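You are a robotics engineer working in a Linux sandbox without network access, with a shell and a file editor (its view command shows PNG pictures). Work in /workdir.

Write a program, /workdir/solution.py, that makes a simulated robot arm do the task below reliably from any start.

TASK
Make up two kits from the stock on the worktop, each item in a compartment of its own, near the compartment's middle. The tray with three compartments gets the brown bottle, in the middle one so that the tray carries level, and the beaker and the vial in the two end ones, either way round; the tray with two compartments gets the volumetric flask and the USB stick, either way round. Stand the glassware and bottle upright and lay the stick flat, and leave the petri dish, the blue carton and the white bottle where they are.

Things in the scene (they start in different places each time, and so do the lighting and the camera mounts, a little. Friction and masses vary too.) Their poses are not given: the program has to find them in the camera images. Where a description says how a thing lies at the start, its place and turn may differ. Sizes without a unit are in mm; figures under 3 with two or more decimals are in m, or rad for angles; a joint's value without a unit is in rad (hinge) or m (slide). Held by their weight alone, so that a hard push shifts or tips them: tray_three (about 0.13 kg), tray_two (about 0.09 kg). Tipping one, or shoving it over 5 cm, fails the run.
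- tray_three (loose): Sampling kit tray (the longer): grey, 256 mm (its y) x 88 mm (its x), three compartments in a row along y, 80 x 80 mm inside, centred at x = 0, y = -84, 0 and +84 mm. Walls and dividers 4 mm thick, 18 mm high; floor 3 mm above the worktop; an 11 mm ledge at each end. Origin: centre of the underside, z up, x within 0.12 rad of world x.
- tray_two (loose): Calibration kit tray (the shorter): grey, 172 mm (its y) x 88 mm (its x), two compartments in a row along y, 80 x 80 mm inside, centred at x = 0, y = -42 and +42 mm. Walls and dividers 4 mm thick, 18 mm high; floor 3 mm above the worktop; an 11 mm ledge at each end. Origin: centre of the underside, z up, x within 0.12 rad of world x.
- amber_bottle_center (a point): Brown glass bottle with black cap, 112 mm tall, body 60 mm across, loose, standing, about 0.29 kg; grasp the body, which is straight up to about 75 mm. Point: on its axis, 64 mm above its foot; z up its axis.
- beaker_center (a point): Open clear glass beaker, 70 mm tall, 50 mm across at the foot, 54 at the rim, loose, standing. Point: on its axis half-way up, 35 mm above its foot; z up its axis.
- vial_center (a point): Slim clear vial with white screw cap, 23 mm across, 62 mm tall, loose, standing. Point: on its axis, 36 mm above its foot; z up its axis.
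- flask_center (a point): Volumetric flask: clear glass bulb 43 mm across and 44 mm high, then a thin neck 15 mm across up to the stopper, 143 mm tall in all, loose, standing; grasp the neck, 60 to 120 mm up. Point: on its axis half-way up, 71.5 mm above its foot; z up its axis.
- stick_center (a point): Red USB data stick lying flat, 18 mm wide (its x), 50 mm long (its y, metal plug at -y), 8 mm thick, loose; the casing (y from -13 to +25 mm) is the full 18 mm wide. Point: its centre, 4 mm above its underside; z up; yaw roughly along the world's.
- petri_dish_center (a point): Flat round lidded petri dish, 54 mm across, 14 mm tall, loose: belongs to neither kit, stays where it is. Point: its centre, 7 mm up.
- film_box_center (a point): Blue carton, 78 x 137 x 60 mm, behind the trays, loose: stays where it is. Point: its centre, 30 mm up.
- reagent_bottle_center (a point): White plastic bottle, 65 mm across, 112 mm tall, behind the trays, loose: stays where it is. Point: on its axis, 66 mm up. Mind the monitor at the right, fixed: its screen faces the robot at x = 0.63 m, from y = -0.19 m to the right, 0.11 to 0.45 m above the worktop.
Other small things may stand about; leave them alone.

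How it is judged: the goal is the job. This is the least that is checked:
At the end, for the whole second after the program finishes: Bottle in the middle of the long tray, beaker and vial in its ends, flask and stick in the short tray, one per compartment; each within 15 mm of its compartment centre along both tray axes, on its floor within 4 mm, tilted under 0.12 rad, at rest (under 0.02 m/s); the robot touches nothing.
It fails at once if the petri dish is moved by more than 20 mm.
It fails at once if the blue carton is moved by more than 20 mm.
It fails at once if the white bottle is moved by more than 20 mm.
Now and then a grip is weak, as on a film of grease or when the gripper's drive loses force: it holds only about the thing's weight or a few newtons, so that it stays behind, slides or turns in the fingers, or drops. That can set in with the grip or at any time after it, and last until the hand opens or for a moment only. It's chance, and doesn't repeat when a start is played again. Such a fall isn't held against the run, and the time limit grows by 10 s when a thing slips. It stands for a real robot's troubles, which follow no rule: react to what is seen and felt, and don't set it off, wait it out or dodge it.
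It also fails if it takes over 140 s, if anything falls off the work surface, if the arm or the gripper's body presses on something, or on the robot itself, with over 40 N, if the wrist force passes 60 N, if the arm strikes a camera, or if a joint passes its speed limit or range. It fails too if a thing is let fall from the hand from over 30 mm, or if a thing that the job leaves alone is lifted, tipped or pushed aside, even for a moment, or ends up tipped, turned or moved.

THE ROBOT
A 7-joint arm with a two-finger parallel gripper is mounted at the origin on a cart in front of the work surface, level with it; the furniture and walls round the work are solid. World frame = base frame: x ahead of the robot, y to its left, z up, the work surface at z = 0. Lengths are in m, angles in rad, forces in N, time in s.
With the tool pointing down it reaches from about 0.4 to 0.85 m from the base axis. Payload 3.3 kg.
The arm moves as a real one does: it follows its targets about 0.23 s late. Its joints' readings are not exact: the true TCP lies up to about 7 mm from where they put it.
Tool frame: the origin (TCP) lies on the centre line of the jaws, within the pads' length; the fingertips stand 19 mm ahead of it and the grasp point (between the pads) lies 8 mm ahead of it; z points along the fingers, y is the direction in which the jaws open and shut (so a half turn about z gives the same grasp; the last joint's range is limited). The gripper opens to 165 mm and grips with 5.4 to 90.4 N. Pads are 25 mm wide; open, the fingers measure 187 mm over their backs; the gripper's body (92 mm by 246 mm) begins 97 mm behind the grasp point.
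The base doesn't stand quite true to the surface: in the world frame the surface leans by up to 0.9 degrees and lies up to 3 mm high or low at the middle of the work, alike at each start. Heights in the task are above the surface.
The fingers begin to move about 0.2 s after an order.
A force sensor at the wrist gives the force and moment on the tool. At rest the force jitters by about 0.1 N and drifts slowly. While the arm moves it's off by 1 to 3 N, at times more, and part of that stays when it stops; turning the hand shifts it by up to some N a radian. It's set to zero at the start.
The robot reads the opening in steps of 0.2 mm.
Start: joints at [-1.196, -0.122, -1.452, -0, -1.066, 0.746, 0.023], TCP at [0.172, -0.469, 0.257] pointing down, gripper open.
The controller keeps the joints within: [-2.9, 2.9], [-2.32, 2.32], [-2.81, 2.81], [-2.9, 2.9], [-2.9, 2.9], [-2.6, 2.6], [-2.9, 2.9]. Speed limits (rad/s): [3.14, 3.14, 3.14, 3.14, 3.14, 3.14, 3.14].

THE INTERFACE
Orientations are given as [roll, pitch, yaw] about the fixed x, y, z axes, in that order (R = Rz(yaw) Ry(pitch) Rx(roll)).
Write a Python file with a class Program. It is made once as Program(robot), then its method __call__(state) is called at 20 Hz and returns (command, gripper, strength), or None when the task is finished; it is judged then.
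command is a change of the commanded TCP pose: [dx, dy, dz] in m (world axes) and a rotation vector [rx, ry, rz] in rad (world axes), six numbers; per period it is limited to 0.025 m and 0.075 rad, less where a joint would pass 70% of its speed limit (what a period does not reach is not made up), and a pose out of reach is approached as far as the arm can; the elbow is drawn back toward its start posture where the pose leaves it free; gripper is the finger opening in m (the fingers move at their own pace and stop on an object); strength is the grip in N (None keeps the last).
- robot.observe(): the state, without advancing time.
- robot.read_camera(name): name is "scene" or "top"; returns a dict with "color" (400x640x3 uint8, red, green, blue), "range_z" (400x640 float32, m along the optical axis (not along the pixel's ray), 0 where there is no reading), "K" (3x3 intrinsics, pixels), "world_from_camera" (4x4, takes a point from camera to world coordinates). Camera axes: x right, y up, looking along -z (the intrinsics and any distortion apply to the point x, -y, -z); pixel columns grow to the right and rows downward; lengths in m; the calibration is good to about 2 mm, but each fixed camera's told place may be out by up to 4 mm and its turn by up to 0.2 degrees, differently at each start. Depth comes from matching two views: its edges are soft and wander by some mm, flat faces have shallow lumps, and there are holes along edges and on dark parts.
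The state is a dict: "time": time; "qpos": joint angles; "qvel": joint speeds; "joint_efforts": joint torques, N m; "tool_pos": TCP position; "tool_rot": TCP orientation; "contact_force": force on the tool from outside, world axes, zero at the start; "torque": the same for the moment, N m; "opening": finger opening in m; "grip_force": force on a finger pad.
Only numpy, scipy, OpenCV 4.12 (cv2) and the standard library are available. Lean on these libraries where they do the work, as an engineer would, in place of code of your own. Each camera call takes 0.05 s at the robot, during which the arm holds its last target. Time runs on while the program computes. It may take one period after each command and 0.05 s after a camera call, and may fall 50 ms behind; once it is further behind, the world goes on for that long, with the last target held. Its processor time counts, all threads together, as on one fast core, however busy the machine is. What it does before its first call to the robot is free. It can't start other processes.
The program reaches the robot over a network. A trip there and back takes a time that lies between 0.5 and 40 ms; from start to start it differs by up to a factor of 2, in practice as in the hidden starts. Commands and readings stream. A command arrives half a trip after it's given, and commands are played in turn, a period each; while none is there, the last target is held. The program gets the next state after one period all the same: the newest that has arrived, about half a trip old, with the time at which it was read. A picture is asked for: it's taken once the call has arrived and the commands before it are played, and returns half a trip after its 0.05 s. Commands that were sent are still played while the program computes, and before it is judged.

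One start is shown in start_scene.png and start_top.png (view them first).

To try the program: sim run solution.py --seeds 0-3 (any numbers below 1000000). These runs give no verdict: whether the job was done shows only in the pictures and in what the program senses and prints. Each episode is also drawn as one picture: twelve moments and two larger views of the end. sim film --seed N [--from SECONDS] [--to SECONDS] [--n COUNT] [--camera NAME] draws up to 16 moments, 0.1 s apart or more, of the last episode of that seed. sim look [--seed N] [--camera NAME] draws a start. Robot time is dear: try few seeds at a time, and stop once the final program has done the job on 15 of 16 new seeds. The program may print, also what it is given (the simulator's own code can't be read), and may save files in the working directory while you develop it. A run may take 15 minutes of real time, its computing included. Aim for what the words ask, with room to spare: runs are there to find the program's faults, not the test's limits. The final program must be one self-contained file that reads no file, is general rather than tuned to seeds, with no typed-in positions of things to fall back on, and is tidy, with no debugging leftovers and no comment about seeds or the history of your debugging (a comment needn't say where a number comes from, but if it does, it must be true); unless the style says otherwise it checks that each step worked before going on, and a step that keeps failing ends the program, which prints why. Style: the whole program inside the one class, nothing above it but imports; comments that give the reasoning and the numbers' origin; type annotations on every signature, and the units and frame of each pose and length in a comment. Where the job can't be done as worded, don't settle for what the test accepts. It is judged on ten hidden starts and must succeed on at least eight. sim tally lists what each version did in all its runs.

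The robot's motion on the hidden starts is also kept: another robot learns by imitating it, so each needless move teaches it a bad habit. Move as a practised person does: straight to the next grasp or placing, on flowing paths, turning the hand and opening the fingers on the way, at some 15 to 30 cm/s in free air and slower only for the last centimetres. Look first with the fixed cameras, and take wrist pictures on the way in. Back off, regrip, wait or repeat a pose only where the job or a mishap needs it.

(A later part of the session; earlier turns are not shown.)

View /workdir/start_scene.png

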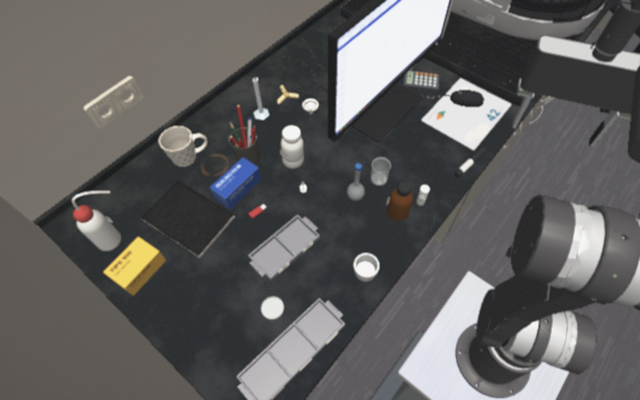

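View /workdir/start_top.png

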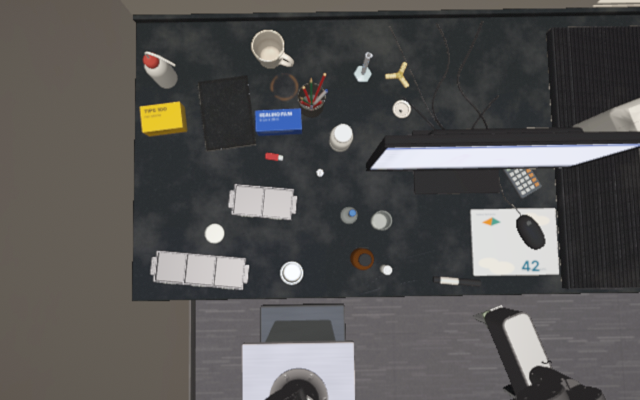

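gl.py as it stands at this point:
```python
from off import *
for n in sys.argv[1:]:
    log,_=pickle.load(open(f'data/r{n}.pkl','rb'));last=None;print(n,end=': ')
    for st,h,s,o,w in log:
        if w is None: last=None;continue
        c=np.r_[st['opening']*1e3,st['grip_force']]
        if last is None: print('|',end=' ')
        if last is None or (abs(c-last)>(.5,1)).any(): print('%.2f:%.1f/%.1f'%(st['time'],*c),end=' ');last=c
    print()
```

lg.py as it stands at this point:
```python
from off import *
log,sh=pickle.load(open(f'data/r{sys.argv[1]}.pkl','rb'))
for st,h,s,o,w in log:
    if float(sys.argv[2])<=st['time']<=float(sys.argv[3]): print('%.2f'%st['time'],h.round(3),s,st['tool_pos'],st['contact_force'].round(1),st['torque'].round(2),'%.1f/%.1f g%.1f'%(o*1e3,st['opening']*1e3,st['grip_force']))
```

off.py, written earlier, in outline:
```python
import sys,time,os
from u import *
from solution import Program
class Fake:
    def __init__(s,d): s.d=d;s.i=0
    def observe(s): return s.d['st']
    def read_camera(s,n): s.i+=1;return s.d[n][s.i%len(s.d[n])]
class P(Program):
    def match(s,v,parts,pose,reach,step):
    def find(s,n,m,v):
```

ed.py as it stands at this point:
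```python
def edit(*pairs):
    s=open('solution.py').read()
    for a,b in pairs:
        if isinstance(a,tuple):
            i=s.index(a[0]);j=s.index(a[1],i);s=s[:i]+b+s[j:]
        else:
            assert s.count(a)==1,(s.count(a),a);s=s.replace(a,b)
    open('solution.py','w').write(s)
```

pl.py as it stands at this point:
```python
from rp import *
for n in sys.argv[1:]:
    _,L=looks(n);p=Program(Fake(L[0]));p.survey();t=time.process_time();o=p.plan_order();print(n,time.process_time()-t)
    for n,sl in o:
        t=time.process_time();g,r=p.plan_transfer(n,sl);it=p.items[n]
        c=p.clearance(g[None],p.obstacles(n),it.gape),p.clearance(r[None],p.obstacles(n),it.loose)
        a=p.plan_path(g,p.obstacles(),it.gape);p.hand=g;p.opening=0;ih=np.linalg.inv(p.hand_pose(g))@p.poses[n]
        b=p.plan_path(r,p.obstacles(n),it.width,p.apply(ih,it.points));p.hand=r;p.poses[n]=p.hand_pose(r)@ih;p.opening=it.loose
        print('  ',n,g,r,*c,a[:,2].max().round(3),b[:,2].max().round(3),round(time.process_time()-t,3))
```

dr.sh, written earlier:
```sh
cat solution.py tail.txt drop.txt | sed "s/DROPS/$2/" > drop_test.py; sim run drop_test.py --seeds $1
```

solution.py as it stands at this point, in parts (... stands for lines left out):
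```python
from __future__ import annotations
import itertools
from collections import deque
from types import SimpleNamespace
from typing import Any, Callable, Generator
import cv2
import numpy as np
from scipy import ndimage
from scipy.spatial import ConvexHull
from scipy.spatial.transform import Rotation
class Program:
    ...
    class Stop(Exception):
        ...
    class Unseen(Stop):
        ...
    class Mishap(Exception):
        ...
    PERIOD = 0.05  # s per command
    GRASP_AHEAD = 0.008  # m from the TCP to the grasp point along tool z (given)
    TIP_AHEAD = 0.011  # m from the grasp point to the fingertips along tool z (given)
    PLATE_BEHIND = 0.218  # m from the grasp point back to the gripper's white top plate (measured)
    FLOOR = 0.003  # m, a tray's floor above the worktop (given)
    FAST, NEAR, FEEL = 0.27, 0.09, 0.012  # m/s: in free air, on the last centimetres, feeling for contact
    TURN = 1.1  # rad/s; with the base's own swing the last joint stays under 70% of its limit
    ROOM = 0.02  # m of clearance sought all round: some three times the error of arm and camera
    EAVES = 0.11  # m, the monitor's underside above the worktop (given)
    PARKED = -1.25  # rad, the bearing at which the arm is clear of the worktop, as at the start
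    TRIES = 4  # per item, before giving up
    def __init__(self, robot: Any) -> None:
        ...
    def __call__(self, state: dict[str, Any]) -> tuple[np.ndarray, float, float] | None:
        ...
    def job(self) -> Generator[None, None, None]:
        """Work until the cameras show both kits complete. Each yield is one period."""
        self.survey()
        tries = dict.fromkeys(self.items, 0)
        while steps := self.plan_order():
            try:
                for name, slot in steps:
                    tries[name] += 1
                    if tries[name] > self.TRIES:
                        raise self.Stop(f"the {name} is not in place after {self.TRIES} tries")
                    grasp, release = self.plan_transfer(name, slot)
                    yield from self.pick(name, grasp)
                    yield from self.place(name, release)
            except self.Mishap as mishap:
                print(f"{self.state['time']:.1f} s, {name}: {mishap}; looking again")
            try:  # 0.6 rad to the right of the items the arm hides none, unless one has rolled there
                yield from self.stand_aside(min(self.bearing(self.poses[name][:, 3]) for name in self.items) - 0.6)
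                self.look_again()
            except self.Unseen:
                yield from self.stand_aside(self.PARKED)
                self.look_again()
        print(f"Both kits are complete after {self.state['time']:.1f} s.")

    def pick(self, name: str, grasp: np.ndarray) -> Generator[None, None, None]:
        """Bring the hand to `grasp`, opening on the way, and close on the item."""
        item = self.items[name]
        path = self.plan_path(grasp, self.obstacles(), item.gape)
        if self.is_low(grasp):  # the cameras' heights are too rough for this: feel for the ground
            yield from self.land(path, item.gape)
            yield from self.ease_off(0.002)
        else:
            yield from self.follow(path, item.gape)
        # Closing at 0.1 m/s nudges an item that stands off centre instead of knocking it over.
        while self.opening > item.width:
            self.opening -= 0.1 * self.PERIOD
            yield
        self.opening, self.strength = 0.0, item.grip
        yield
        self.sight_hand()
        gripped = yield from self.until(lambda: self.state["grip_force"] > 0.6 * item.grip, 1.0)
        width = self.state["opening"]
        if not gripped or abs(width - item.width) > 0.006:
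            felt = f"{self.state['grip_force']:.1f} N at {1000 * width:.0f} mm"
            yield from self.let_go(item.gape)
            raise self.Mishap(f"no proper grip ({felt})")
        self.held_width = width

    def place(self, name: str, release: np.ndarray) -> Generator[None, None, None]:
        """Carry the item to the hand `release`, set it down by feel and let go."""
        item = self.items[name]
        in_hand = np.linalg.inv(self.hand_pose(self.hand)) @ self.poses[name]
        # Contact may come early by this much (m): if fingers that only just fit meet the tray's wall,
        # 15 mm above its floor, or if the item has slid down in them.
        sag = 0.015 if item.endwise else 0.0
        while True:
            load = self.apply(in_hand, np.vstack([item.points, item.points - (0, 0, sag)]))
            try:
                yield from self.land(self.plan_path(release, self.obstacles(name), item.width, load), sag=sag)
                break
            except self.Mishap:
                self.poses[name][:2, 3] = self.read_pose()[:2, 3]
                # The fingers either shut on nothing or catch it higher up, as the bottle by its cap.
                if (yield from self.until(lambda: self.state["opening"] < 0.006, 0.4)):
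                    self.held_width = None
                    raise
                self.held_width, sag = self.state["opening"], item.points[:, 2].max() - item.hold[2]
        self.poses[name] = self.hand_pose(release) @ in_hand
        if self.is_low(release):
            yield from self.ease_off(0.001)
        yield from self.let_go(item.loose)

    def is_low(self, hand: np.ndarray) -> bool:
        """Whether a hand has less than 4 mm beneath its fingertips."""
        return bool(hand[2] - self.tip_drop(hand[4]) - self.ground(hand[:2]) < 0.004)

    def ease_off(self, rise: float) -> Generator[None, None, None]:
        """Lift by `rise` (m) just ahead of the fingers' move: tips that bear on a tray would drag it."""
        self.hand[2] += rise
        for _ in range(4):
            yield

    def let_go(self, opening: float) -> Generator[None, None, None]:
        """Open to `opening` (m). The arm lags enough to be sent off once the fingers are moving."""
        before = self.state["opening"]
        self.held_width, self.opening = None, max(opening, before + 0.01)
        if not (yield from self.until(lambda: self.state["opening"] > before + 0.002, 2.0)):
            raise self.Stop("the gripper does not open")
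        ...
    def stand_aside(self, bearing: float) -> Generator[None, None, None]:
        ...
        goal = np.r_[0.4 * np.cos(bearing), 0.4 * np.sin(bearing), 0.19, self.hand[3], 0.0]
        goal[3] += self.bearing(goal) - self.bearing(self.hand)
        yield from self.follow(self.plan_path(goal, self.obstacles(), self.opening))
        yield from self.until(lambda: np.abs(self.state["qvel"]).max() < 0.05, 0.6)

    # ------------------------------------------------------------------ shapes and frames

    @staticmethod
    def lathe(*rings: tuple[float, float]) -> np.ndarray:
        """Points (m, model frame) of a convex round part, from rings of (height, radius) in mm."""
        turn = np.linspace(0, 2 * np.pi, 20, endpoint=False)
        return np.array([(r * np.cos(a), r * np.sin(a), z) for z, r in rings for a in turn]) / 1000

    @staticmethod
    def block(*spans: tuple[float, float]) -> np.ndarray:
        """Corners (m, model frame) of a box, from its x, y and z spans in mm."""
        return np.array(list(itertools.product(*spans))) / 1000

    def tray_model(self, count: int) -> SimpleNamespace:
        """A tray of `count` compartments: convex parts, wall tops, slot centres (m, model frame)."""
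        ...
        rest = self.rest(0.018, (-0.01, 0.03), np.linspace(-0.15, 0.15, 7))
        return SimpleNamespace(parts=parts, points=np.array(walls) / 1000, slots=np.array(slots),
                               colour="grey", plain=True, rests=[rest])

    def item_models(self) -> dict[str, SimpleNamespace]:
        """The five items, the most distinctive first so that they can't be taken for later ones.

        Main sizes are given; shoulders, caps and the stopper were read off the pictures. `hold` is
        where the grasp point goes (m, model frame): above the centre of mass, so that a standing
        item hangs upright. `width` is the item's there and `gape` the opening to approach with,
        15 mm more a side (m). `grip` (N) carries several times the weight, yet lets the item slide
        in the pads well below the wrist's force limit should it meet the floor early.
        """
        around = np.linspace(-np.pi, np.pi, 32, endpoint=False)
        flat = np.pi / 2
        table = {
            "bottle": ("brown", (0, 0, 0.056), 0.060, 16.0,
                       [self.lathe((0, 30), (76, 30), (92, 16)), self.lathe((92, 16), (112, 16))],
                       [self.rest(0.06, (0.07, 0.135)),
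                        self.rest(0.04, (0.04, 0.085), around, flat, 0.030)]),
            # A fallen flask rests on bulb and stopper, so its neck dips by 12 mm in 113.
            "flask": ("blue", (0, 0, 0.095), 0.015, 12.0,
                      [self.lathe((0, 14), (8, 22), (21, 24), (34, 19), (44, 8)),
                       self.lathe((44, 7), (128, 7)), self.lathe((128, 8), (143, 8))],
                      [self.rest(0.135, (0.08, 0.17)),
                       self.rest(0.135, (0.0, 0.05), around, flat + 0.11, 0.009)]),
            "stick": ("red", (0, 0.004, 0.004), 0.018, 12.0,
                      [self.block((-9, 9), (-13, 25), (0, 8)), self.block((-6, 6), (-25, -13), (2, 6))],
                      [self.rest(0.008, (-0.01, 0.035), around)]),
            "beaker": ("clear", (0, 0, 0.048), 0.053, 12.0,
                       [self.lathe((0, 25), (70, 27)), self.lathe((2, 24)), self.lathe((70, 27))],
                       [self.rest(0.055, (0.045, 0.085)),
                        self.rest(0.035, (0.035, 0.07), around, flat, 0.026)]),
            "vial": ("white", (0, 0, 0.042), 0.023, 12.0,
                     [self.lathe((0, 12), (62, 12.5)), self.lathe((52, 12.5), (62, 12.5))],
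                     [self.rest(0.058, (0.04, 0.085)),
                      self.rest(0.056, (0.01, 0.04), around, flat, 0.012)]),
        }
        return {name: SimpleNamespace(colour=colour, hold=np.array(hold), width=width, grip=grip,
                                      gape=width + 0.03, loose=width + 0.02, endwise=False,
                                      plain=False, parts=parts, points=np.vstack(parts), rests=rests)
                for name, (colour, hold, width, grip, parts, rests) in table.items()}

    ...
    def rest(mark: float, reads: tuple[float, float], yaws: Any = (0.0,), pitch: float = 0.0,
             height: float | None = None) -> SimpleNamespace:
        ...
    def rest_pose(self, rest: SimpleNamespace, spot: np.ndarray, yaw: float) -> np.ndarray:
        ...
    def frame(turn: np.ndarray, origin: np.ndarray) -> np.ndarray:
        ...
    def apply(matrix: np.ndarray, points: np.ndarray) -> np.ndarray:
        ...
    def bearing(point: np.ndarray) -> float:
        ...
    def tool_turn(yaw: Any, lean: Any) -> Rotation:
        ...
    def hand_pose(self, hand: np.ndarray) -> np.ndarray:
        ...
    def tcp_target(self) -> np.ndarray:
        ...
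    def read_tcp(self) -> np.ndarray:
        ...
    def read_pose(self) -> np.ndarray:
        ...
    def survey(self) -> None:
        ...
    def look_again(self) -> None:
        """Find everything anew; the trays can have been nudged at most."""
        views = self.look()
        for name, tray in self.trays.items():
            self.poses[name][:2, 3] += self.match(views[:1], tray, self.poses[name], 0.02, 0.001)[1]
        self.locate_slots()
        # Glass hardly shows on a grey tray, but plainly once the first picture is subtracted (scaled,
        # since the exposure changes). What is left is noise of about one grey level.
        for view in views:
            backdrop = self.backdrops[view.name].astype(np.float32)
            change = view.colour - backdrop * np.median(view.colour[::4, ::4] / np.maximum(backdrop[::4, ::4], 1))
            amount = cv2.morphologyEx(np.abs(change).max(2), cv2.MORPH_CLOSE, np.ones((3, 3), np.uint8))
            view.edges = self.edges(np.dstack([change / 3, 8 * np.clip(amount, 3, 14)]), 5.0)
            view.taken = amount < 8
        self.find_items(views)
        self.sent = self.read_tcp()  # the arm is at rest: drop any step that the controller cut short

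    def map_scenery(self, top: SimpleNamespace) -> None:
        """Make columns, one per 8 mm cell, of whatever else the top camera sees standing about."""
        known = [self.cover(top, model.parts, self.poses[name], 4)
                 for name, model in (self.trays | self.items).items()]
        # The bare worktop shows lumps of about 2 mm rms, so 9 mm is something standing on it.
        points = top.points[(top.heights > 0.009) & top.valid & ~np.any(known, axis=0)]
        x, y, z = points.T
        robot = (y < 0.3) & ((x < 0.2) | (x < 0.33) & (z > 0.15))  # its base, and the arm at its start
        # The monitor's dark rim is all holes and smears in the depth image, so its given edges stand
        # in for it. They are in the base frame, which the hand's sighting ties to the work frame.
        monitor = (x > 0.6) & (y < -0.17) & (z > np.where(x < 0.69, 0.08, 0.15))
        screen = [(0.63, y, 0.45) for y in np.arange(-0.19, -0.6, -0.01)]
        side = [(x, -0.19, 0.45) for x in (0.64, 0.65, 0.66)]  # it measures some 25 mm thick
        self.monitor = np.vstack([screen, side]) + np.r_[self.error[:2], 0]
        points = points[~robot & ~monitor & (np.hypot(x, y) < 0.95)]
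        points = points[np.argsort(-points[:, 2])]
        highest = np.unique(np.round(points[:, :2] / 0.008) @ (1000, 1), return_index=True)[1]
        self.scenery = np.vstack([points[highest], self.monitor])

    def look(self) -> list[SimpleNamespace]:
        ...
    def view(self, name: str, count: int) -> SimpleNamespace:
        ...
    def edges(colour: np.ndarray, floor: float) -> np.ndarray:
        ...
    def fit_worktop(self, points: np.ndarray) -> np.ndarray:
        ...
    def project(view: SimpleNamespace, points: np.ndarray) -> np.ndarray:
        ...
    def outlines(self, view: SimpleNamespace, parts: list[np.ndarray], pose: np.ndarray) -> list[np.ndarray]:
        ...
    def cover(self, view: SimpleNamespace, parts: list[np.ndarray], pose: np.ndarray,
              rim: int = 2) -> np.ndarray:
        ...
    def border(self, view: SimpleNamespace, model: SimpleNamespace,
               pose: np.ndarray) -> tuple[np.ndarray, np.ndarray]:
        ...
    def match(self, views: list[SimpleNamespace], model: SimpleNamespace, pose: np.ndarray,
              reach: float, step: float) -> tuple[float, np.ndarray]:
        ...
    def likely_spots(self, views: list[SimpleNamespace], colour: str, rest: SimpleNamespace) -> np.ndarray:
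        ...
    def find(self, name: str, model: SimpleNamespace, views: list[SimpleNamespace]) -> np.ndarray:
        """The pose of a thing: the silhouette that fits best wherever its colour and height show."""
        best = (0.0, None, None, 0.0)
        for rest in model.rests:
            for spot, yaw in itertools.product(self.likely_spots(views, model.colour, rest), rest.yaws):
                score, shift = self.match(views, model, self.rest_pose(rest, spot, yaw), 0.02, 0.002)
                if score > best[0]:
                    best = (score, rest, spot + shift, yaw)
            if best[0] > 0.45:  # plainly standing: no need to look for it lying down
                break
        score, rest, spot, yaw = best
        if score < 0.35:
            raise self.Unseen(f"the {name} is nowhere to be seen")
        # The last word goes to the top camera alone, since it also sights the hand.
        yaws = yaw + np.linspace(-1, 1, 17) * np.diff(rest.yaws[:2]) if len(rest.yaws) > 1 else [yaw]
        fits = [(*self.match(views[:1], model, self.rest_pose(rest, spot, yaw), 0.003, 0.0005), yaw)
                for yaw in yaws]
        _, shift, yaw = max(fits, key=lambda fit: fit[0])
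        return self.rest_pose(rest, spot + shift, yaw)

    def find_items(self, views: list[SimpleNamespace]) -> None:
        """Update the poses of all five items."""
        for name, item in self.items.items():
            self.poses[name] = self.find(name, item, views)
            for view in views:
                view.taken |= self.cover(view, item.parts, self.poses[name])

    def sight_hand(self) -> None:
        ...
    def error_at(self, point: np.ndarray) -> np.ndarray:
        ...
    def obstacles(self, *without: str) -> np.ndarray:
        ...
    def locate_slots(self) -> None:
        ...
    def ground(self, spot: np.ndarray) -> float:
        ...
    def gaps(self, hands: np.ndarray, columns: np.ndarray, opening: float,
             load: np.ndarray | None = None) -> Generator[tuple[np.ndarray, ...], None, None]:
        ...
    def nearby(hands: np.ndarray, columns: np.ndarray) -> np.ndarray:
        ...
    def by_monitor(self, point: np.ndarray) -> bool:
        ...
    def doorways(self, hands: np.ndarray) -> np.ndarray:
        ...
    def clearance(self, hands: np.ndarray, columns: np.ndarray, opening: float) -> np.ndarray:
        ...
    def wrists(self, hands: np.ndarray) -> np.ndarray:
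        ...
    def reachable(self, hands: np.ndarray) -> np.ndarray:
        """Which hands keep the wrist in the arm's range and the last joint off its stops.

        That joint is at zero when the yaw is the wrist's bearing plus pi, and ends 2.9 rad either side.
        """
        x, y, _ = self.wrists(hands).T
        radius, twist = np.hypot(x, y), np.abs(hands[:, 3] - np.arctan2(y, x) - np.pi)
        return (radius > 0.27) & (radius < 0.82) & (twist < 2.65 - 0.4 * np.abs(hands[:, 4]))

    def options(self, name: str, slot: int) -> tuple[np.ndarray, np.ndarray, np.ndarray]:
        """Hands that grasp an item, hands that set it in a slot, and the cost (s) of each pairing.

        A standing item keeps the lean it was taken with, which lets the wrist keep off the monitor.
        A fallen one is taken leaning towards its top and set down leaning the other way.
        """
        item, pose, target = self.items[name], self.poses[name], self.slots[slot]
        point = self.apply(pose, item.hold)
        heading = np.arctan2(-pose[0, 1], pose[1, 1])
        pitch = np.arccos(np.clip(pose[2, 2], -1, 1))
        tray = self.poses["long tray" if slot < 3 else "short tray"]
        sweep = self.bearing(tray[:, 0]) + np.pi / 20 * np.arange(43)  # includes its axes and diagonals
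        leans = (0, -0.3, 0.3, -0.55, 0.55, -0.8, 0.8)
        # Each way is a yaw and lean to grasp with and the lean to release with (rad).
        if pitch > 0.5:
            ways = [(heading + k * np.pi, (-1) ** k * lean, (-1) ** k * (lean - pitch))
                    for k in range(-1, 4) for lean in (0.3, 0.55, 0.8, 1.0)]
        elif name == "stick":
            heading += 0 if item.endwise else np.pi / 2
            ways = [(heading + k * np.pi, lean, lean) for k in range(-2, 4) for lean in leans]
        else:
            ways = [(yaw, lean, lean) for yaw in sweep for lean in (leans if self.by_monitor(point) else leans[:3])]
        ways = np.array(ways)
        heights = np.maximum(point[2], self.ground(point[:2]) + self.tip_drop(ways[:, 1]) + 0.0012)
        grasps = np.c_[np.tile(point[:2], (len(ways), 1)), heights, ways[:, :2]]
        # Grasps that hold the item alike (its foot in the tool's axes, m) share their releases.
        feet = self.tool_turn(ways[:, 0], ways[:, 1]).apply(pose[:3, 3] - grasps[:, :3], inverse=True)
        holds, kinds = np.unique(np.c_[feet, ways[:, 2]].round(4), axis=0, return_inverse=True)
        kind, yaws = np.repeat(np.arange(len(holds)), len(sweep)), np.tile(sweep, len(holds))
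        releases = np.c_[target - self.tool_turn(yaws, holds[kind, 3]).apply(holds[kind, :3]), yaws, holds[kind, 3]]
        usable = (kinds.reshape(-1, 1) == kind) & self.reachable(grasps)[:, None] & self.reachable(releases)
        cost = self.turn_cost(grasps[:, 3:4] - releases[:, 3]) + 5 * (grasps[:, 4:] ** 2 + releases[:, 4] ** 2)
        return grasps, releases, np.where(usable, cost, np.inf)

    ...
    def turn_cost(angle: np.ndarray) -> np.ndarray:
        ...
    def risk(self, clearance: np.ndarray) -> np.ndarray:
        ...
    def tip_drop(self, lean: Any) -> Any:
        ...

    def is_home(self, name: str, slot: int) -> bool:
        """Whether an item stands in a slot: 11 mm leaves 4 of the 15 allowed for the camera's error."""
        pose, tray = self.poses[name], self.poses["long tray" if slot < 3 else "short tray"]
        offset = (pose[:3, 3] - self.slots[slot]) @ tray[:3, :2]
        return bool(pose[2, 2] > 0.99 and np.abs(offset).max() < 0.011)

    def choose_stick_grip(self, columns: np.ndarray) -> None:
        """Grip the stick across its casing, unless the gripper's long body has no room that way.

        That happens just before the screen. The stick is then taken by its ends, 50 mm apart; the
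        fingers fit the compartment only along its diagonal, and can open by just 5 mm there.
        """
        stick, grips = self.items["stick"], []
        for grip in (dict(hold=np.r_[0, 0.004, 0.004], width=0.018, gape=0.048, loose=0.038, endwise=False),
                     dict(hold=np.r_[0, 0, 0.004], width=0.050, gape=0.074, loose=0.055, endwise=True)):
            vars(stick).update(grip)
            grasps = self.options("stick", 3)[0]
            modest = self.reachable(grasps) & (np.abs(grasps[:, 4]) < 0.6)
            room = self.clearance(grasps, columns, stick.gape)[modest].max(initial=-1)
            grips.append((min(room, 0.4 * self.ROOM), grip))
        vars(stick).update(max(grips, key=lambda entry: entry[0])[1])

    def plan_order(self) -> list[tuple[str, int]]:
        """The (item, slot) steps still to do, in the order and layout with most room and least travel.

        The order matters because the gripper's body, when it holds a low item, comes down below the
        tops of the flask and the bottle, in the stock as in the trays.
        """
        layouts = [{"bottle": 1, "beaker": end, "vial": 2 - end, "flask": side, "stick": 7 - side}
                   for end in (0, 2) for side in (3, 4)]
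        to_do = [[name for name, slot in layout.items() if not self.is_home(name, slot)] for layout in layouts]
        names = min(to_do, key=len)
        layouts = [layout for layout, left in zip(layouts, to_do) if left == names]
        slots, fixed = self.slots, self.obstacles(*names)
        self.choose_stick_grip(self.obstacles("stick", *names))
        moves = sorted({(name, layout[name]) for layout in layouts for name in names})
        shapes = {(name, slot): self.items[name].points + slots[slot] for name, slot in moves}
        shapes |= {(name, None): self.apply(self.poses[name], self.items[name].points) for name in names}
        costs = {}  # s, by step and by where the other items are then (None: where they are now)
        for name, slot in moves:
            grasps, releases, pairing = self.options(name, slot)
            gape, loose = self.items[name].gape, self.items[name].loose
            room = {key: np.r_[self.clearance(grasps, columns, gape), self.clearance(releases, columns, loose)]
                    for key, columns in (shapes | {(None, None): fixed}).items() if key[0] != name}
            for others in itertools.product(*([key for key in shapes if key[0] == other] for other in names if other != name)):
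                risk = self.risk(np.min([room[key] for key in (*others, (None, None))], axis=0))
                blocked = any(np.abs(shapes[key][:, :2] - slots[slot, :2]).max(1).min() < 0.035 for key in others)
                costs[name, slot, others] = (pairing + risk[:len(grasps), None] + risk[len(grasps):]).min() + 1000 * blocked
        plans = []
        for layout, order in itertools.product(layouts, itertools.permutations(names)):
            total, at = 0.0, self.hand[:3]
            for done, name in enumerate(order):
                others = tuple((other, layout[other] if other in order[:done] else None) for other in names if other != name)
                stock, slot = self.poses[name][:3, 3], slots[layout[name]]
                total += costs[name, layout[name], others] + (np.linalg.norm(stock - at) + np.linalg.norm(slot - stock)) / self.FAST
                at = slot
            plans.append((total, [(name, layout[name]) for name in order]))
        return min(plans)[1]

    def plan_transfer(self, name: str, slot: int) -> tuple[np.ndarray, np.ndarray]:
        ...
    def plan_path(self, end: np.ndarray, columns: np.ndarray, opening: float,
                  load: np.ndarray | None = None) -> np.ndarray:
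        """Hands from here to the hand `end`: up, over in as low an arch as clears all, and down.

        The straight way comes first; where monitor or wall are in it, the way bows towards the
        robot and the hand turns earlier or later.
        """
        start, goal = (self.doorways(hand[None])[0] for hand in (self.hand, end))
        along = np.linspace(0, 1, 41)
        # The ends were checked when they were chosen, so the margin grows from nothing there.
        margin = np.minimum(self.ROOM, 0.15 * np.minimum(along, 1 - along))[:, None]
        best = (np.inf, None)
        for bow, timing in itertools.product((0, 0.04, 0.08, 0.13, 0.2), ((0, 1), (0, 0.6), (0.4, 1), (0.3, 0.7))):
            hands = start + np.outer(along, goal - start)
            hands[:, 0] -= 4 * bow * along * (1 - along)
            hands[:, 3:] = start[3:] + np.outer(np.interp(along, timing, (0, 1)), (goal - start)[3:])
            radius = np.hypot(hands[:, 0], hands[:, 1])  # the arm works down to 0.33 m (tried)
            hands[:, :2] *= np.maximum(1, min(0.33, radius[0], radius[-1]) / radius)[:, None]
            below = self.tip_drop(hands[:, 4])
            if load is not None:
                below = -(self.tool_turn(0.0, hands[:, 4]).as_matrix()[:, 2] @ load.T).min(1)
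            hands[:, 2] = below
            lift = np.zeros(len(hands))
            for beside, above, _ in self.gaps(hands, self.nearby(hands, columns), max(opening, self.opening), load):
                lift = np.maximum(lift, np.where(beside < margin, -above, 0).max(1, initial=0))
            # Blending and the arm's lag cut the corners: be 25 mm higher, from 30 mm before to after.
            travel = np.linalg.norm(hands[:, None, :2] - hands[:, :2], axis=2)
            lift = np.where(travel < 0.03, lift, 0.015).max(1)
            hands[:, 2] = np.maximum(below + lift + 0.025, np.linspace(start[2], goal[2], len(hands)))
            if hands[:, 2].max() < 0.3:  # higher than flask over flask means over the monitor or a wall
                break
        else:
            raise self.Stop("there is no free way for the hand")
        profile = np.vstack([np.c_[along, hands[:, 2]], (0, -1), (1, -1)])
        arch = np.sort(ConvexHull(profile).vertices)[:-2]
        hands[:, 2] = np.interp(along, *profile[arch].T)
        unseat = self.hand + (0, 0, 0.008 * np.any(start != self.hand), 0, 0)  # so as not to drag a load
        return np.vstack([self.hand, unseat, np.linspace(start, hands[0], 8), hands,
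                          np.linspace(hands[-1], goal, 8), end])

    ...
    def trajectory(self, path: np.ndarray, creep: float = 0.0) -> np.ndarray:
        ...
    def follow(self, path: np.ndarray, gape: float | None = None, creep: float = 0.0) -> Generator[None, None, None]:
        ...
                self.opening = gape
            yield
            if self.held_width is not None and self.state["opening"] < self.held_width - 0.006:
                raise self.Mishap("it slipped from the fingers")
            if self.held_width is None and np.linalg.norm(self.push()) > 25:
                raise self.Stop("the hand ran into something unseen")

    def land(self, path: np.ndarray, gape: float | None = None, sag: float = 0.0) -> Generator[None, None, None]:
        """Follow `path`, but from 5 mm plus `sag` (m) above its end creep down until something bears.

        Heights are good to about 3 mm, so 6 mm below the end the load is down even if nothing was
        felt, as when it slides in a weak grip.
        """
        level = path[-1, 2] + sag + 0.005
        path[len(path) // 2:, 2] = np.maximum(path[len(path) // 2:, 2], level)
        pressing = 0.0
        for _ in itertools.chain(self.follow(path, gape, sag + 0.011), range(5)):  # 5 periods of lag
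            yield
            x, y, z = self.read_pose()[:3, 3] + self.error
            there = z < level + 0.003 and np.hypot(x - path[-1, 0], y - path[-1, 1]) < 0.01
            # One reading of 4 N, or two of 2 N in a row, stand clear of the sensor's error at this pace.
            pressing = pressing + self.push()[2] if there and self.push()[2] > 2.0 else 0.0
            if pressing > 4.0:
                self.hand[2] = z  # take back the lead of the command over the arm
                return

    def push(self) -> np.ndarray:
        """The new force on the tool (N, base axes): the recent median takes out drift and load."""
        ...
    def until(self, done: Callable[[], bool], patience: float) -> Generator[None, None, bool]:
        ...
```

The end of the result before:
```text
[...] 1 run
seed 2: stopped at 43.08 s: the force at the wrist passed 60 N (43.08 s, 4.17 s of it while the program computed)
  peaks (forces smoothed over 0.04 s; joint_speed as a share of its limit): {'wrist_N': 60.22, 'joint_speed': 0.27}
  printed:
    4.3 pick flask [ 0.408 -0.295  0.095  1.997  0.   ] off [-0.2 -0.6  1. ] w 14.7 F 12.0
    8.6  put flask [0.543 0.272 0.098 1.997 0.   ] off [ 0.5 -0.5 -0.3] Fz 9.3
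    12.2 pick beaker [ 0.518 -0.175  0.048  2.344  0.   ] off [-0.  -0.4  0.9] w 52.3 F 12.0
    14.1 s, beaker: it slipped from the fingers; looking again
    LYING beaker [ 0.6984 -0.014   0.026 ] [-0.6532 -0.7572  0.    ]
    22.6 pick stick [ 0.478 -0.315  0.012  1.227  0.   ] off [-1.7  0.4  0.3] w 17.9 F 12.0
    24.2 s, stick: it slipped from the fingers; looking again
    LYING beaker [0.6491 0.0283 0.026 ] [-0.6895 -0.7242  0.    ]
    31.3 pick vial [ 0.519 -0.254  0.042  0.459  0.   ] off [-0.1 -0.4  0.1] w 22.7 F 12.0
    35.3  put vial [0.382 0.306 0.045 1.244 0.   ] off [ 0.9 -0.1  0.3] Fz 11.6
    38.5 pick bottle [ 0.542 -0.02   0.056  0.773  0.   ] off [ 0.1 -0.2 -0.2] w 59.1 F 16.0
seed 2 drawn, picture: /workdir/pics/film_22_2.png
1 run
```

```bash
cd /workdir; sim film --seed 1 --from 51 --to 61 --n 12; sim film --seed 2 --from 38.5 --to 43.1 --n 12; python3 gl.py 86426; python3 lg.py 86426 39.3 43.1 | awk 'NR%2'; python3 - <<'E'
from off import *
log,_=pickle.load(open('data/r80223.pkl','rb'))
for st,h,s,o,w in log[::4]:
    if 53<st['time']<59: print(round(st['time'],1),h.round(3),st['tool_pos'],st['qpos'].round(2),st['contact_force'].round())
E
```

```text
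picture: /workdir/pics/part_0_1.png
picture: /workdir/pics/part_1_2.png
53.2 [ 0.348  0.137  0.014  5.473 -0.3  ] [0.3471 0.1369 0.0185] [ 0.81 -0.45 -2.22 -0.32 -1.05  0.33 -1.46] [-2.  2. -0.]
53.5 [ 0.348  0.137  0.018  5.473 -0.3  ] [0.3473 0.137  0.0197] [ 0.81 -0.45 -2.22 -0.31 -1.06  0.33 -1.46] [-3.  2. -0.]
53.7 [ 0.348  0.138  0.037  5.47  -0.298] [0.3473 0.1372 0.0223] [ 0.81 -0.45 -2.22 -0.31 -1.06  0.34 -1.47] [-2.  2. -1.]
53.9 [ 0.352  0.148  0.067  5.387 -0.231] [0.347  0.1379 0.0357] [ 0.8  -0.46 -2.19 -0.31 -1.07  0.35 -1.48] [-2.  1. -2.]
54.1 [ 0.36   0.168  0.094  5.22  -0.096] [0.3494 0.1459 0.0619] [ 0.76 -0.45 -2.12 -0.26 -1.09  0.39 -1.49] [-3.  1. -0.]
54.3 [0.368 0.188 0.121 5.049 0.042] [0.3549 0.1609 0.0895] [ 0.65 -0.41 -2.01 -0.16 -1.09  0.45 -1.49] [-3.  4. -0.]
54.5 [0.376 0.209 0.148 4.878 0.18 ] [0.3623 0.1789 0.1158] [ 0.51 -0.37 -1.92 -0.02 -1.09  0.49 -1.47] [-0.  3. -0.]
54.7 [0.385 0.229 0.17  4.706 0.318] [0.3711 0.1978 0.1419] [ 0.39 -0.36 -1.86  0.11 -1.09  0.52 -1.41] [-3.  1.  0.]
54.9 [0.393 0.25  0.18  4.535 0.456] [0.3783 0.2156 0.1664] [ 0.28 -0.39 -1.85  0.25 -1.09  0.52 -1.35] [-2.  1.  1.]
55.1 [0.401 0.27  0.182 4.364 0.594] [0.3864 0.2357 0.1815] [ 0.18 -0.45 -1.91  0.37 -1.08  0.47 -1.27] [-2.  3.  2.]
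55.3 [0.409 0.291 0.183 4.193 0.732] [0.3934 0.256  0.1864] [ 0.11 -0.55 -2.02  0.49 -1.07  0.39 -1.2 ] [-1.  2.  0.]
55.5 [0.418 0.311 0.184 4.021 0.87 ] [0.4007 0.2767 0.1885] [ 0.07 -0.69 -2.16  0.58 -1.06  0.27 -1.1 ] [-1.  1.  1.]
55.7 [0.426 0.332 0.184 3.85  1.008] [0.4091 0.2967 0.1884] [ 0.12 -0.86 -2.31  0.61 -1.05  0.1  -0.94] [-2.  2.  1.]
55.9 [0.434 0.352 0.175 3.68  1.145] [0.4163 0.3105 0.181 ] [ 0.31 -0.97 -2.41  0.47 -1.08 -0.18 -0.63] [-1.  1.  2.]
56.1 [0.44  0.367 0.138 3.558 1.244] [0.4114 0.3107 0.1608] [ 0.56 -0.99 -2.45  0.16 -1.11 -0.35 -0.22] [-1.  3.  2.]
56.3 [0.442 0.371 0.098 3.525 1.271] [0.4097 0.3051 0.1365] [ 0.8  -1.05 -2.55 -0.2  -1.05 -0.33  0.22] [ 0. -0.  1.]
56.5 [0.442 0.371 0.072 3.525 1.271] [0.4135 0.3096 0.1115] [ 0.97 -1.13 -2.69 -0.47 -0.93 -0.23  0.56] [-3. -1.  6.]
56.7 [0.442 0.371 0.055 3.525 1.271] [0.4151 0.3128 0.0854] [ 1.03 -1.13 -2.77 -0.62 -0.89 -0.23  0.75] [-4.  2.  1.]
56.9 [0.442 0.371 0.048 3.525 1.271] [0.419  0.316  0.0725] [ 1.11 -1.03 -2.79 -0.82 -0.95 -0.34  1.  ] [ 2.  2. 18.]
57.1 [0.442 0.371 0.046 3.525 1.271] [0.421  0.3175 0.0657] [ 1.19 -0.9  -2.79 -1.03 -1.06 -0.47  1.27] [ 4.  1. 21.]
57.3 [0.442 0.371 0.043 3.525 1.271] [0.422  0.3178 0.0634] [ 1.23 -0.84 -2.8  -1.13 -1.12 -0.53  1.4 ] [ 3.  2. 22.]
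57.5 [0.442 0.371 0.041 3.525 1.271] [0.4224 0.3181 0.0619] [ 1.23 -0.82 -2.8  -1.15 -1.13 -0.54  1.43] [ 4.  2. 21.]
57.7 [0.442 0.371 0.039 3.525 1.271] [0.4229 0.3183 0.0608] [ 1.23 -0.81 -2.8  -1.16 -1.13 -0.54  1.44] [ 5.  1. 22.]
57.9 [0.442 0.371 0.039 3.525 1.271] [0.4232 0.3184 0.0594] [ 1.23 -0.81 -2.8  -1.16 -1.12 -0.54  1.44] [ 5.  2. 22.]
58.1 [0.442 0.371 0.039 3.525 1.271] [0.4234 0.3185 0.0589] [ 1.22 -0.81 -2.8  -1.16 -1.11 -0.54  1.43] [ 4.  1. 22.]
58.3 [0.442 0.371 0.039 3.525 1.271] [0.4235 0.3185 0.0588] [ 1.22 -0.81 -2.8  -1.16 -1.11 -0.53  1.43] [ 5.  2. 22.]
58.5 [0.442 0.371 0.043 3.525 1.271] [0.4162 0.319  0.0464] [ 1.23 -0.8  -2.81 -1.15 -1.11 -0.54  1.43] [-3.  2.  3.]
58.7 [0.442 0.371 0.061 3.525 1.271] [0.4153 0.3151 0.0426] [ 1.23 -0.8  -2.81 -1.14 -1.12 -0.55  1.43] [-1.  2.  2.]
58.9 [0.441 0.37  0.1   3.522 1.268] [0.4165 0.3103 0.0525] [ 1.24 -0.79 -2.77 -1.1  -1.19 -0.59  1.39] [-2.  3. -1.]
Traceback (most recent call last):
  File "/workdir/gl.py", line 3, in <module>
    log,_=pickle.load(open(f'data/r{n}.pkl','rb'));last=None;print(n,end=': ')
                      ~~~~^^^^^^^^^^^^^^^^^^^^^^^
FileNotFoundError: [Errno 2] No such file or directory: 'data/r86426.pkl'
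Traceback (most recent call last):
  File "/workdir/lg.py", line 2, in <module>
    log,sh=pickle.load(open(f'data/r{sys.argv[1]}.pkl','rb'))
                       ~~~~^^^^^^^^^^^^^^^^^^^^^^^^^^^^^^^^^
FileNotFoundError: [Errno 2] No such file or directory: 'data/r86426.pkl'
```

View /workdir/pics/part_0_1.png

View /workdir/pics/part_1_2.png

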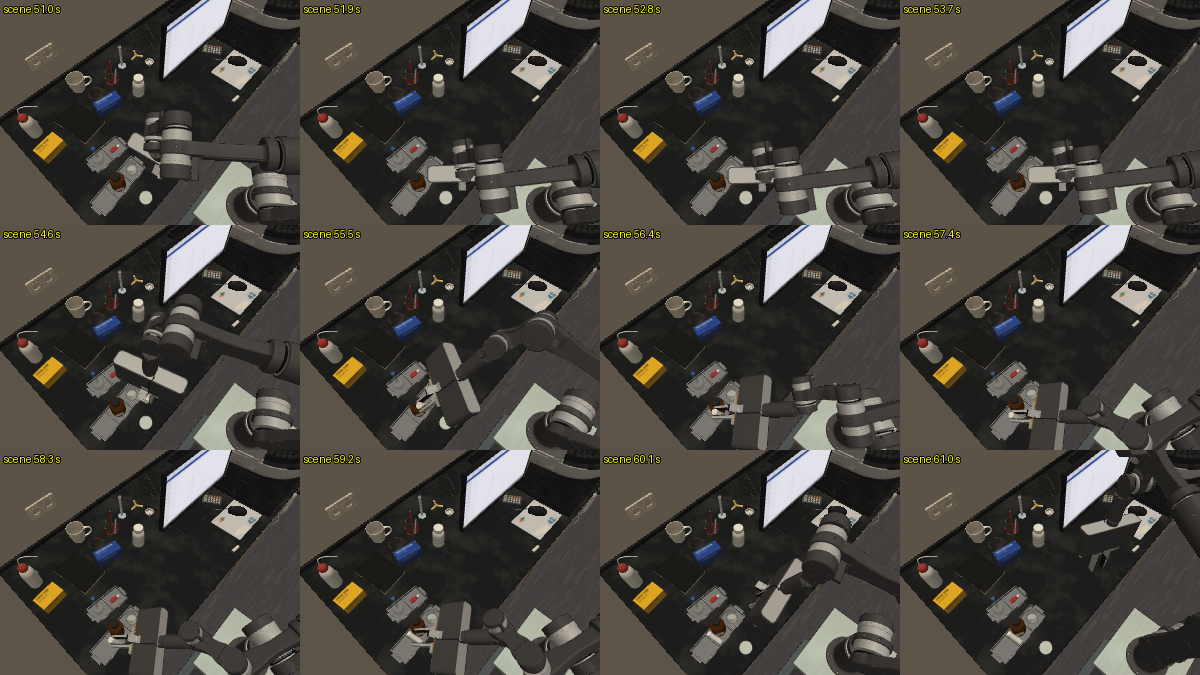

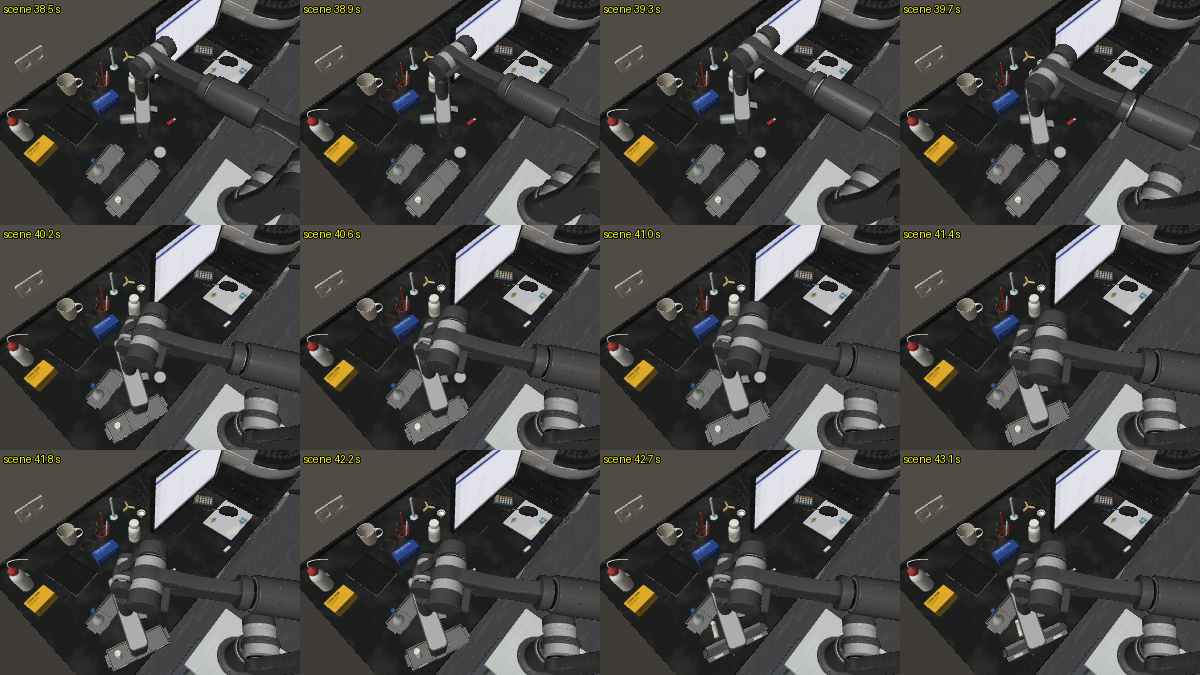

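```bash
cd /workdir; python3 - <<'E'
from ed import edit
edit(
(("    def place(","    def is_low"),'''    def place(self, name: str, release: np.ndarray) -> Generator[None, None, None]:
        """Carry the item to the hand `release`, set it down by feel and let go."""
        item, grasp = self.items[name], self.hand.copy()
        in_hand = np.linalg.inv(self.hand_pose(grasp)) @ self.poses[name]  # 4x4 tool-from-model
        load = self.apply(in_hand, item.points)  # m, tool axes at the grasp point
        try:
            # Fingers that only just fit the compartment may meet its wall, 15 mm above the floor.
            path = self.plan_path(release, self.obstacles(name), item.width, load)
            yield from self.land(path, early=0.015 if item.endwise else 0.0)
        except self.Mishap:
            yield from self.after_slip(name, grasp, load)
            raise
        self.poses[name] = self.hand_pose(release) @ in_hand
        if self.is_low(release):
            yield from self.ease_off(0.001)
        yield from self.let_go(item.loose)

    def after_slip(self, name: str, grasp: np.ndarray, load: np.ndarray) -> Generator[None, None, None]:
        """Get the hand empty after an item (`load`, m in the tool's axes) slipped from the hand `grasp`.

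        The fingers either shut on nothing or catch it higher up, as the bottle by its cap. It then
        hangs too loosely for a compartment, and goes back to the free spot that it came from.
        """
        item = self.items[name]
        if (yield from self.until(lambda: self.state["opening"] < 0.006, 0.5)):
            self.poses[name][:2, 3] = self.read_pose()[:2, 3]
            self.held_width = None
            return
        sag = item.points[:, 2].max() - item.hold[2] + self.TIP_AHEAD  # m, the most that it can have slid
        self.held_width = 0.0  # should it drop on the way back, the next look will show where
        path = self.plan_path(grasp, self.obstacles(name), item.width, np.vstack([load, load + (0, 0, sag)]))
        yield from self.land(path, early=sag)
        yield from self.let_go(item.gape)

'''),
("gape: float | None = None, sag: float = 0.0)","gape: float | None = None, early: float = 0.0)"),
("plus `sag` (m)","plus `early` (m)"),("+ sag + 0.005","+ early + 0.005"),("gape, sag + 0.011","gape, early + 0.011"),
("over the arm\n                return\n","over the arm\n                return\n        if not there:\n            raise self.Stop(\"the arm did not get to where it was sent\")\n"),
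("for lean in (0.3, 0.55, 0.8, 1.0)]","for lean in (0.6, 0.8, 1.0)]"),
("(radius > 0.27) & (radius < 0.82) & (twist < 2.65 - 0.4 * np.abs(hands[:, 4]))","(radius > 0.28 + 0.1 * lean) & (radius < 0.82) & (twist < 2.65 - 0.4 * lean)"),
("        radius, twist = np.hypot(x, y), np.abs(hands[:, 3] - np.arctan2(y, x) - np.pi)\n","        radius, twist = np.hypot(x, y), np.abs(hands[:, 3] - np.arctan2(y, x) - np.pi)\n        lean = np.abs(hands[:, 4])  # leaning folds the elbow further and makes `twist` less exact\n"),
("            if hands[:, 2].max() < 0.3:  # higher than flask over flask means over the monitor or a wall\n",
 "            # Higher than one item over another means over the monitor or the wall.\n            if hands[:, 2].max() < 0.32 and np.hypot(*self.wrists(hands)[:, :2].T).min() > 0.27:\n"),
("            self.poses[name][:2, 3] += self.match(views[:1], tray, self.poses[name], 0.02, 0.001)[1]\n",
"""            rough = self.refine(views[0], tray, self.poses[name], 0.04, 0.3)
            self.poses[name] = self.refine(views[0], tray, rough, 0.003, 0.04)
"""),
(("        best = (0.0, None, None, 0.0)","    def find_items"),'''        best, found = 0.35, None  # true fits score 0.47 or more, chance edges mostly under 0.35
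        for rest in model.rests:
            for spot, yaw in itertools.product(self.likely_spots(views, model.colour, rest), rest.yaws):
                score, shift = self.match(views, model, self.rest_pose(rest, spot, yaw), 0.02, 0.002)
                if score > best:
                    best, found = score, self.rest_pose(rest, spot + shift, yaw)
                    swing = np.ptp(rest.yaws[:2])  # rad, the step between the yaws tried
            if best > 0.45:  # plainly standing: no need to look for it lying down
                break
        if found is None:
            raise self.Unseen(f"the {name} is nowhere to be seen")
        # The last word goes to the top camera alone, since it also sights the hand.
        return self.refine(views[0], model, found, 0.003, swing)

    def refine(self, view: SimpleNamespace, model: SimpleNamespace, pose: np.ndarray,
               reach: float, swing: float) -> np.ndarray:
        """The best fitting pose within `reach` (m) of `pose` and `swing` (rad) about the vertical."""
        middle, fits = self.apply(pose, model.points.mean(0)), []
        for angle in np.unique(np.linspace(-swing, swing, 17)):
            turn = Rotation.from_euler("z", angle).as_matrix()
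            turned = self.frame(turn, middle - turn @ middle) @ pose
            score, shift = self.match([view], model, turned, reach, max(0.0005, reach / 14))
            turned[:2, 3] += shift
            fits.append((score, turned))
        return max(fits, key=lambda fit: fit[0])[1]

'''),
("                self.look_again()\n        print(","""                self.look_again()
            self.watch_rolling()
        print("""),
("    def map_scenery",'''    def watch_rolling(self) -> None:
        """Keep looking while an item that lies on its side still moves by over 3 mm between looks."""
        for _ in range(8):
            lying = {name: self.poses[name][:3, 3] for name in self.items if self.is_lying(name)}
            if lying:
                self.look_again()
            if all(np.linalg.norm(self.poses[name][:3, 3] - foot) < 0.003 for name, foot in lying.items()):
                return

    def is_lying(self, name: str) -> bool:
        """Whether an item has fallen on its side."""
        return bool(self.poses[name][2, 2] < 0.5)

    def map_scenery'''),
("        if pitch > 0.5:","        if self.is_lying(name):"),
("return bool(pose[2, 2] > 0.99 and np.abs(offset).max() < 0.011)","return not self.is_lying(name) and bool(np.abs(offset).max() < 0.011)"),
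("                at = slot\n","                total += 5 * done * self.is_lying(name)  # take it before it rolls again\n                at = slot\n"),
(("    def choose_stick_grip","    def plan_order("),'''    def choose_grip(self, name: str, columns: np.ndarray) -> None:
        """Give an item the first of its grips that leaves 8 mm to the columns, or else the roomiest."""
        item, rooms = self.items[name], []
        for grip in item.grips:
            vars(item).update(grip)
            grasps = self.options(name, 0)[0]
            usual = self.reachable(grasps) & ((np.abs(grasps[:, 4]) < 0.6) | self.is_lying(name))
            rooms.append(self.clearance(grasps, columns, item.gape)[usual].max(initial=-1))
            if rooms[-1] > 0.008:
                return
        vars(item).update(item.grips[np.argmax(rooms)])

'''),
("        self.choose_stick_grip(self.obstacles(\"stick\", *names))\n","        for name in names:\n            self.choose_grip(name, fixed)\n"),
(("        Main sizes are given; shoulders","        around ="),'''        Main sizes are given; shoulders, bulb, caps and stopper were fitted to the pictures. Standing
        items are held above their middle, so that they hang upright. `strength` (N) carries several
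        times the weight, yet lets an item that meets the floor early slide in the pads.
        """
'''),
('("brown", (0, 0, 0.056), 0.060, 16.0,','("brown", 16.0, self.grips((0, 0, 0.056), 0.060),'),
('("blue", (0, 0, 0.095), 0.015, 12.0,','("blue", 12.0, self.grips((0, 0, 0.095), 0.015),'),
('("red", (0, 0.004, 0.004), 0.018, 12.0,','("red", 12.0, self.grips((0, 0.004, 0.004), 0.018) + [by_its_ends],'),
('("white", (0, 0, 0.042), 0.023, 12.0,','("white", 12.0, self.grips((0, 0, 0.042), 0.023),'),
('("clear", (0, 0, 0.048), 0.053, 12.0,','("clear", 12.0, self.grips((0, 0, 0.048), 0.053),'),
("        table = {\n","""        # Just before the screen the gripper's long body has no room to take the stick across. Taken
        # by its ends, it fits a compartment only diagonally, with room for the fingers to open by 5 mm.
        by_its_ends = dict(hold=np.r_[0, 0, 0.004], width=0.050, gape=0.074, loose=0.055, endwise=True)
        table = {
"""),
(("        return {name: SimpleNamespace(colour=colour","    @staticmethod\n    def rest("),'''        return {name: SimpleNamespace(colour=colour, strength=strength, grips=grips, parts=parts, rests=rests,
                                      points=np.vstack(parts), plain=False, **grips[0])
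                for name, (colour, strength, grips, parts, rests) in table.items()}

    @staticmethod
    def grips(hold: tuple[float, float, float], width: float) -> list[dict[str, Any]]:
        """A roomy and a tight way to grip an item at `hold` (m, model frame), where it is `width` (m) wide.

        `gape` is the opening to approach with and `loose` the one to let go with (m).
        """
        return [dict(hold=np.array(hold), width=width, gape=width + play, loose=width + 0.02, endwise=False)
                for play in (0.03, 0.016)]

'''),
("0.0, item.grip\n","0.0, item.strength\n"),("0.6 * item.grip,","0.6 * item.strength,"),
)
s=open('tail.txt').read()
open('tail.txt','w').write(s)
E
python3 pl.py 27495 | head -4; sh dr.sh 1 "flask=1.0,vial=1.0"; sh dr.sh 2 "bottle=0.9,beaker=1.1"
```

```text
27495 0.480672239
   vial [ 0.484  -0.299   0.042   2.7962  0.    ] [0.3346 0.3715 0.045  2.0108 0.    ] [0.019] [0.016] 0.25 0.21 0.013
   flask [ 0.4465 -0.166   0.095   2.067   0.    ] [0.4875 0.1705 0.098  2.067  0.    ] [0.02] [0.02] 0.179 0.138 0.01
   stick [ 0.547  -0.2715  0.0122  0.1963  0.    ] [0.4895 0.0865 0.0152 0.9675 0.    ] [0.0186] [0.0061] 0.182 0.107 0.03
seed 1: stopped at 62.72 s: the program stopped with an error, or used up its computing time (62.72 s, 2.96 s of it while the program computed)
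  peaks (forces smoothed over 0.04 s; joint_speed as a share of its limit): {'wrist_N': 11.51, 'joint_speed': 0.69}
  printed:
    Traceback (most recent call last):
      File "/workdir/drop_test.py", line 969, in __call__
        r=super().__call__(st)
      File "/workdir/drop_test.py", line 950, in __call__
        pickle.dump((s.log,s.robot.shots),open(f'data/r{n}.pkl','wb'));print('file',n)
        ~~~~~~~~~~~^^^^^^^^^^^^^^^^^^^^^^^^^^^^^^^^^^^^^^^^^^^^^^^^^^^
    OSError: [Errno 27] File too large
    5.3 pick stick [ 0.469 -0.386  0.012  0.761  0.   ] off [-1.4  0.7 -0.9] w 17.9 F 12.0
    9.9  put stick [0.58  0.186 0.015 1.471 0.   ] off [-1.7 -0.1 -1.7] Fz 7.9
    12.8 pick flask [ 0.582 -0.078  0.095  1.471  0.   ] off [ 0.1 -0.1  0.1] w 14.7 F 12.0
    14.4 s, flask: it slipped from the fingers; looking again
    LYING flask [0.5795 0.0821 0.0238] [-0.0488 -0.9928 -0.1098]
    LYING flask [0.5795 0.0821 0.0238] [-0.0488 -0.9928 -0.1098]
    23.7 pick bottle [ 0.462 -0.046  0.056  0.54   0.   ] off [ 0.3 -0.6  0. ] w 59.0 F 16.0
    26.7  put bottle [0.45  0.288 0.059 1.168 0.   ] off [1.1 0.1 0.8] Fz 6.3
    32.6 pick flask [ 0.575 -0.012  0.017  4.663  0.6  ] off [-1.5  0.7 -1.9] w 14.7 F 11.9
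    37.3  put flask [ 0.595  0.263  0.098  2.284 -1.081] off [-0.7  0.2 -3.8] Fz 5.7
    41.5 pick beaker [ 0.378 -0.236  0.048  2.111  0.   ] off [ 0.2 -0.1  0.1] w 51.9 F 12.0
    45.9  put beaker [0.456 0.205 0.051 1.954 0.   ] off [ 0.   0.3 -6. ] Fz 1.1
    49.0 pick vial [ 0.393 -0.144  0.042  1.954  0.   ] off [ 0.   0.1 -0.1] w 22.7 F 12.0
    49.7 s, vial: it slipped from the fingers; looking again
    54.9 pick vial [ 0.394 -0.139  0.042  1.325  0.   ] off [-0.  -0.4  0.2] w 22.7 F 12.0
    59.3  put vial [0.445 0.372 0.045 1.325 0.   ] off [ 0.4  0.2 -0.8] Fz 6.9
    Both kits are complete after 62.7 s.
    sight [-4.1  2.9 -6. ] [-4.8  2.9 -5.6] [-1.3  0.1 -5.4] [-3.4  1.5 -7. ] [-2.   0.8 -4.2] [-2.   0.8 -5.9] [-5.5  1.5 -6.1] [-2.   0.8 -9.8] [-3.4  2.9 -5.7] [-2.   1.5 -6.2] [-2.7  2.9 -6. ] [-3.4  2.2 -5.6] [-0.6  0.8 -4.8]
    bottle 1 [-0.5  3. ]; flask 4 [-6.3  2.1]; stick 3 [-2.2  1.4]; beaker 0 [-0.8 -3.7]; vial 2 [-0.7  4.7]; 
seed 1 drawn, picture: /workdir/pics/film_23_1.png
1 run
seed 2: ran (33.58 s, 6.28 s of it while the program computed)
  peaks (forces smoothed over 0.04 s; joint_speed as a share of its limit): {'wrist_N': 7.73, 'joint_speed': 0.27}
  printed:
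    4.3 pick flask [ 0.408 -0.295  0.095  1.997  0.   ] off [-0.1 -0.6  0.9] w 14.7 F 12.0
    8.6  put flask [0.543 0.272 0.098 1.997 0.   ] off [ 0.3 -0.6 -0.1] Fz 7.7
    12.2 pick beaker [ 0.518 -0.175  0.048  2.344  0.   ] off [-0.  -0.4  0.8] w 52.3 F 12.0
    14.1 s, beaker: it slipped from the fingers; looking again
    LYING beaker [0.5721 0.1117 0.026 ] [-0.8176 -0.5758  0.    ]
    LYING beaker [0.5721 0.1127 0.026 ] [-0.8176 -0.5758  0.    ]
    24.0 pick bottle [ 0.542 -0.02   0.056  0.93   0.   ] off [ 0.3 -0.2 -0.4] w 58.8 F 16.0
    25.6 s, bottle: it slipped from the fingers; looking again
    LYING beaker [0.525  0.0692 0.026 ] [0.7572 0.6532 0.    ]
    LYING beaker [0.5255 0.0692 0.026 ] [0.7572 0.6532 0.    ]
    Stopped: there is no room for the hand to move the beaker
    sight [-0.6 -3.4 -9.8] [  1.5  -2.7 -10.6] [ 5.7 -0.6 -8.9] [ 3.6 -1.3 -9.7] [ 4.3 -2.7 -9.4]
    bottle 0 [ 96.  -43.5]; flask 4 [ 1.7 -0.7]; stick 0 [  96.8 -456.9]; beaker 3 [ -26.7 -119.1]; vial 0 [ 138.5 -392.5]; file 86426
seed 2 drawn, picture: /workdir/pics/film_24_2.png
1 run
```

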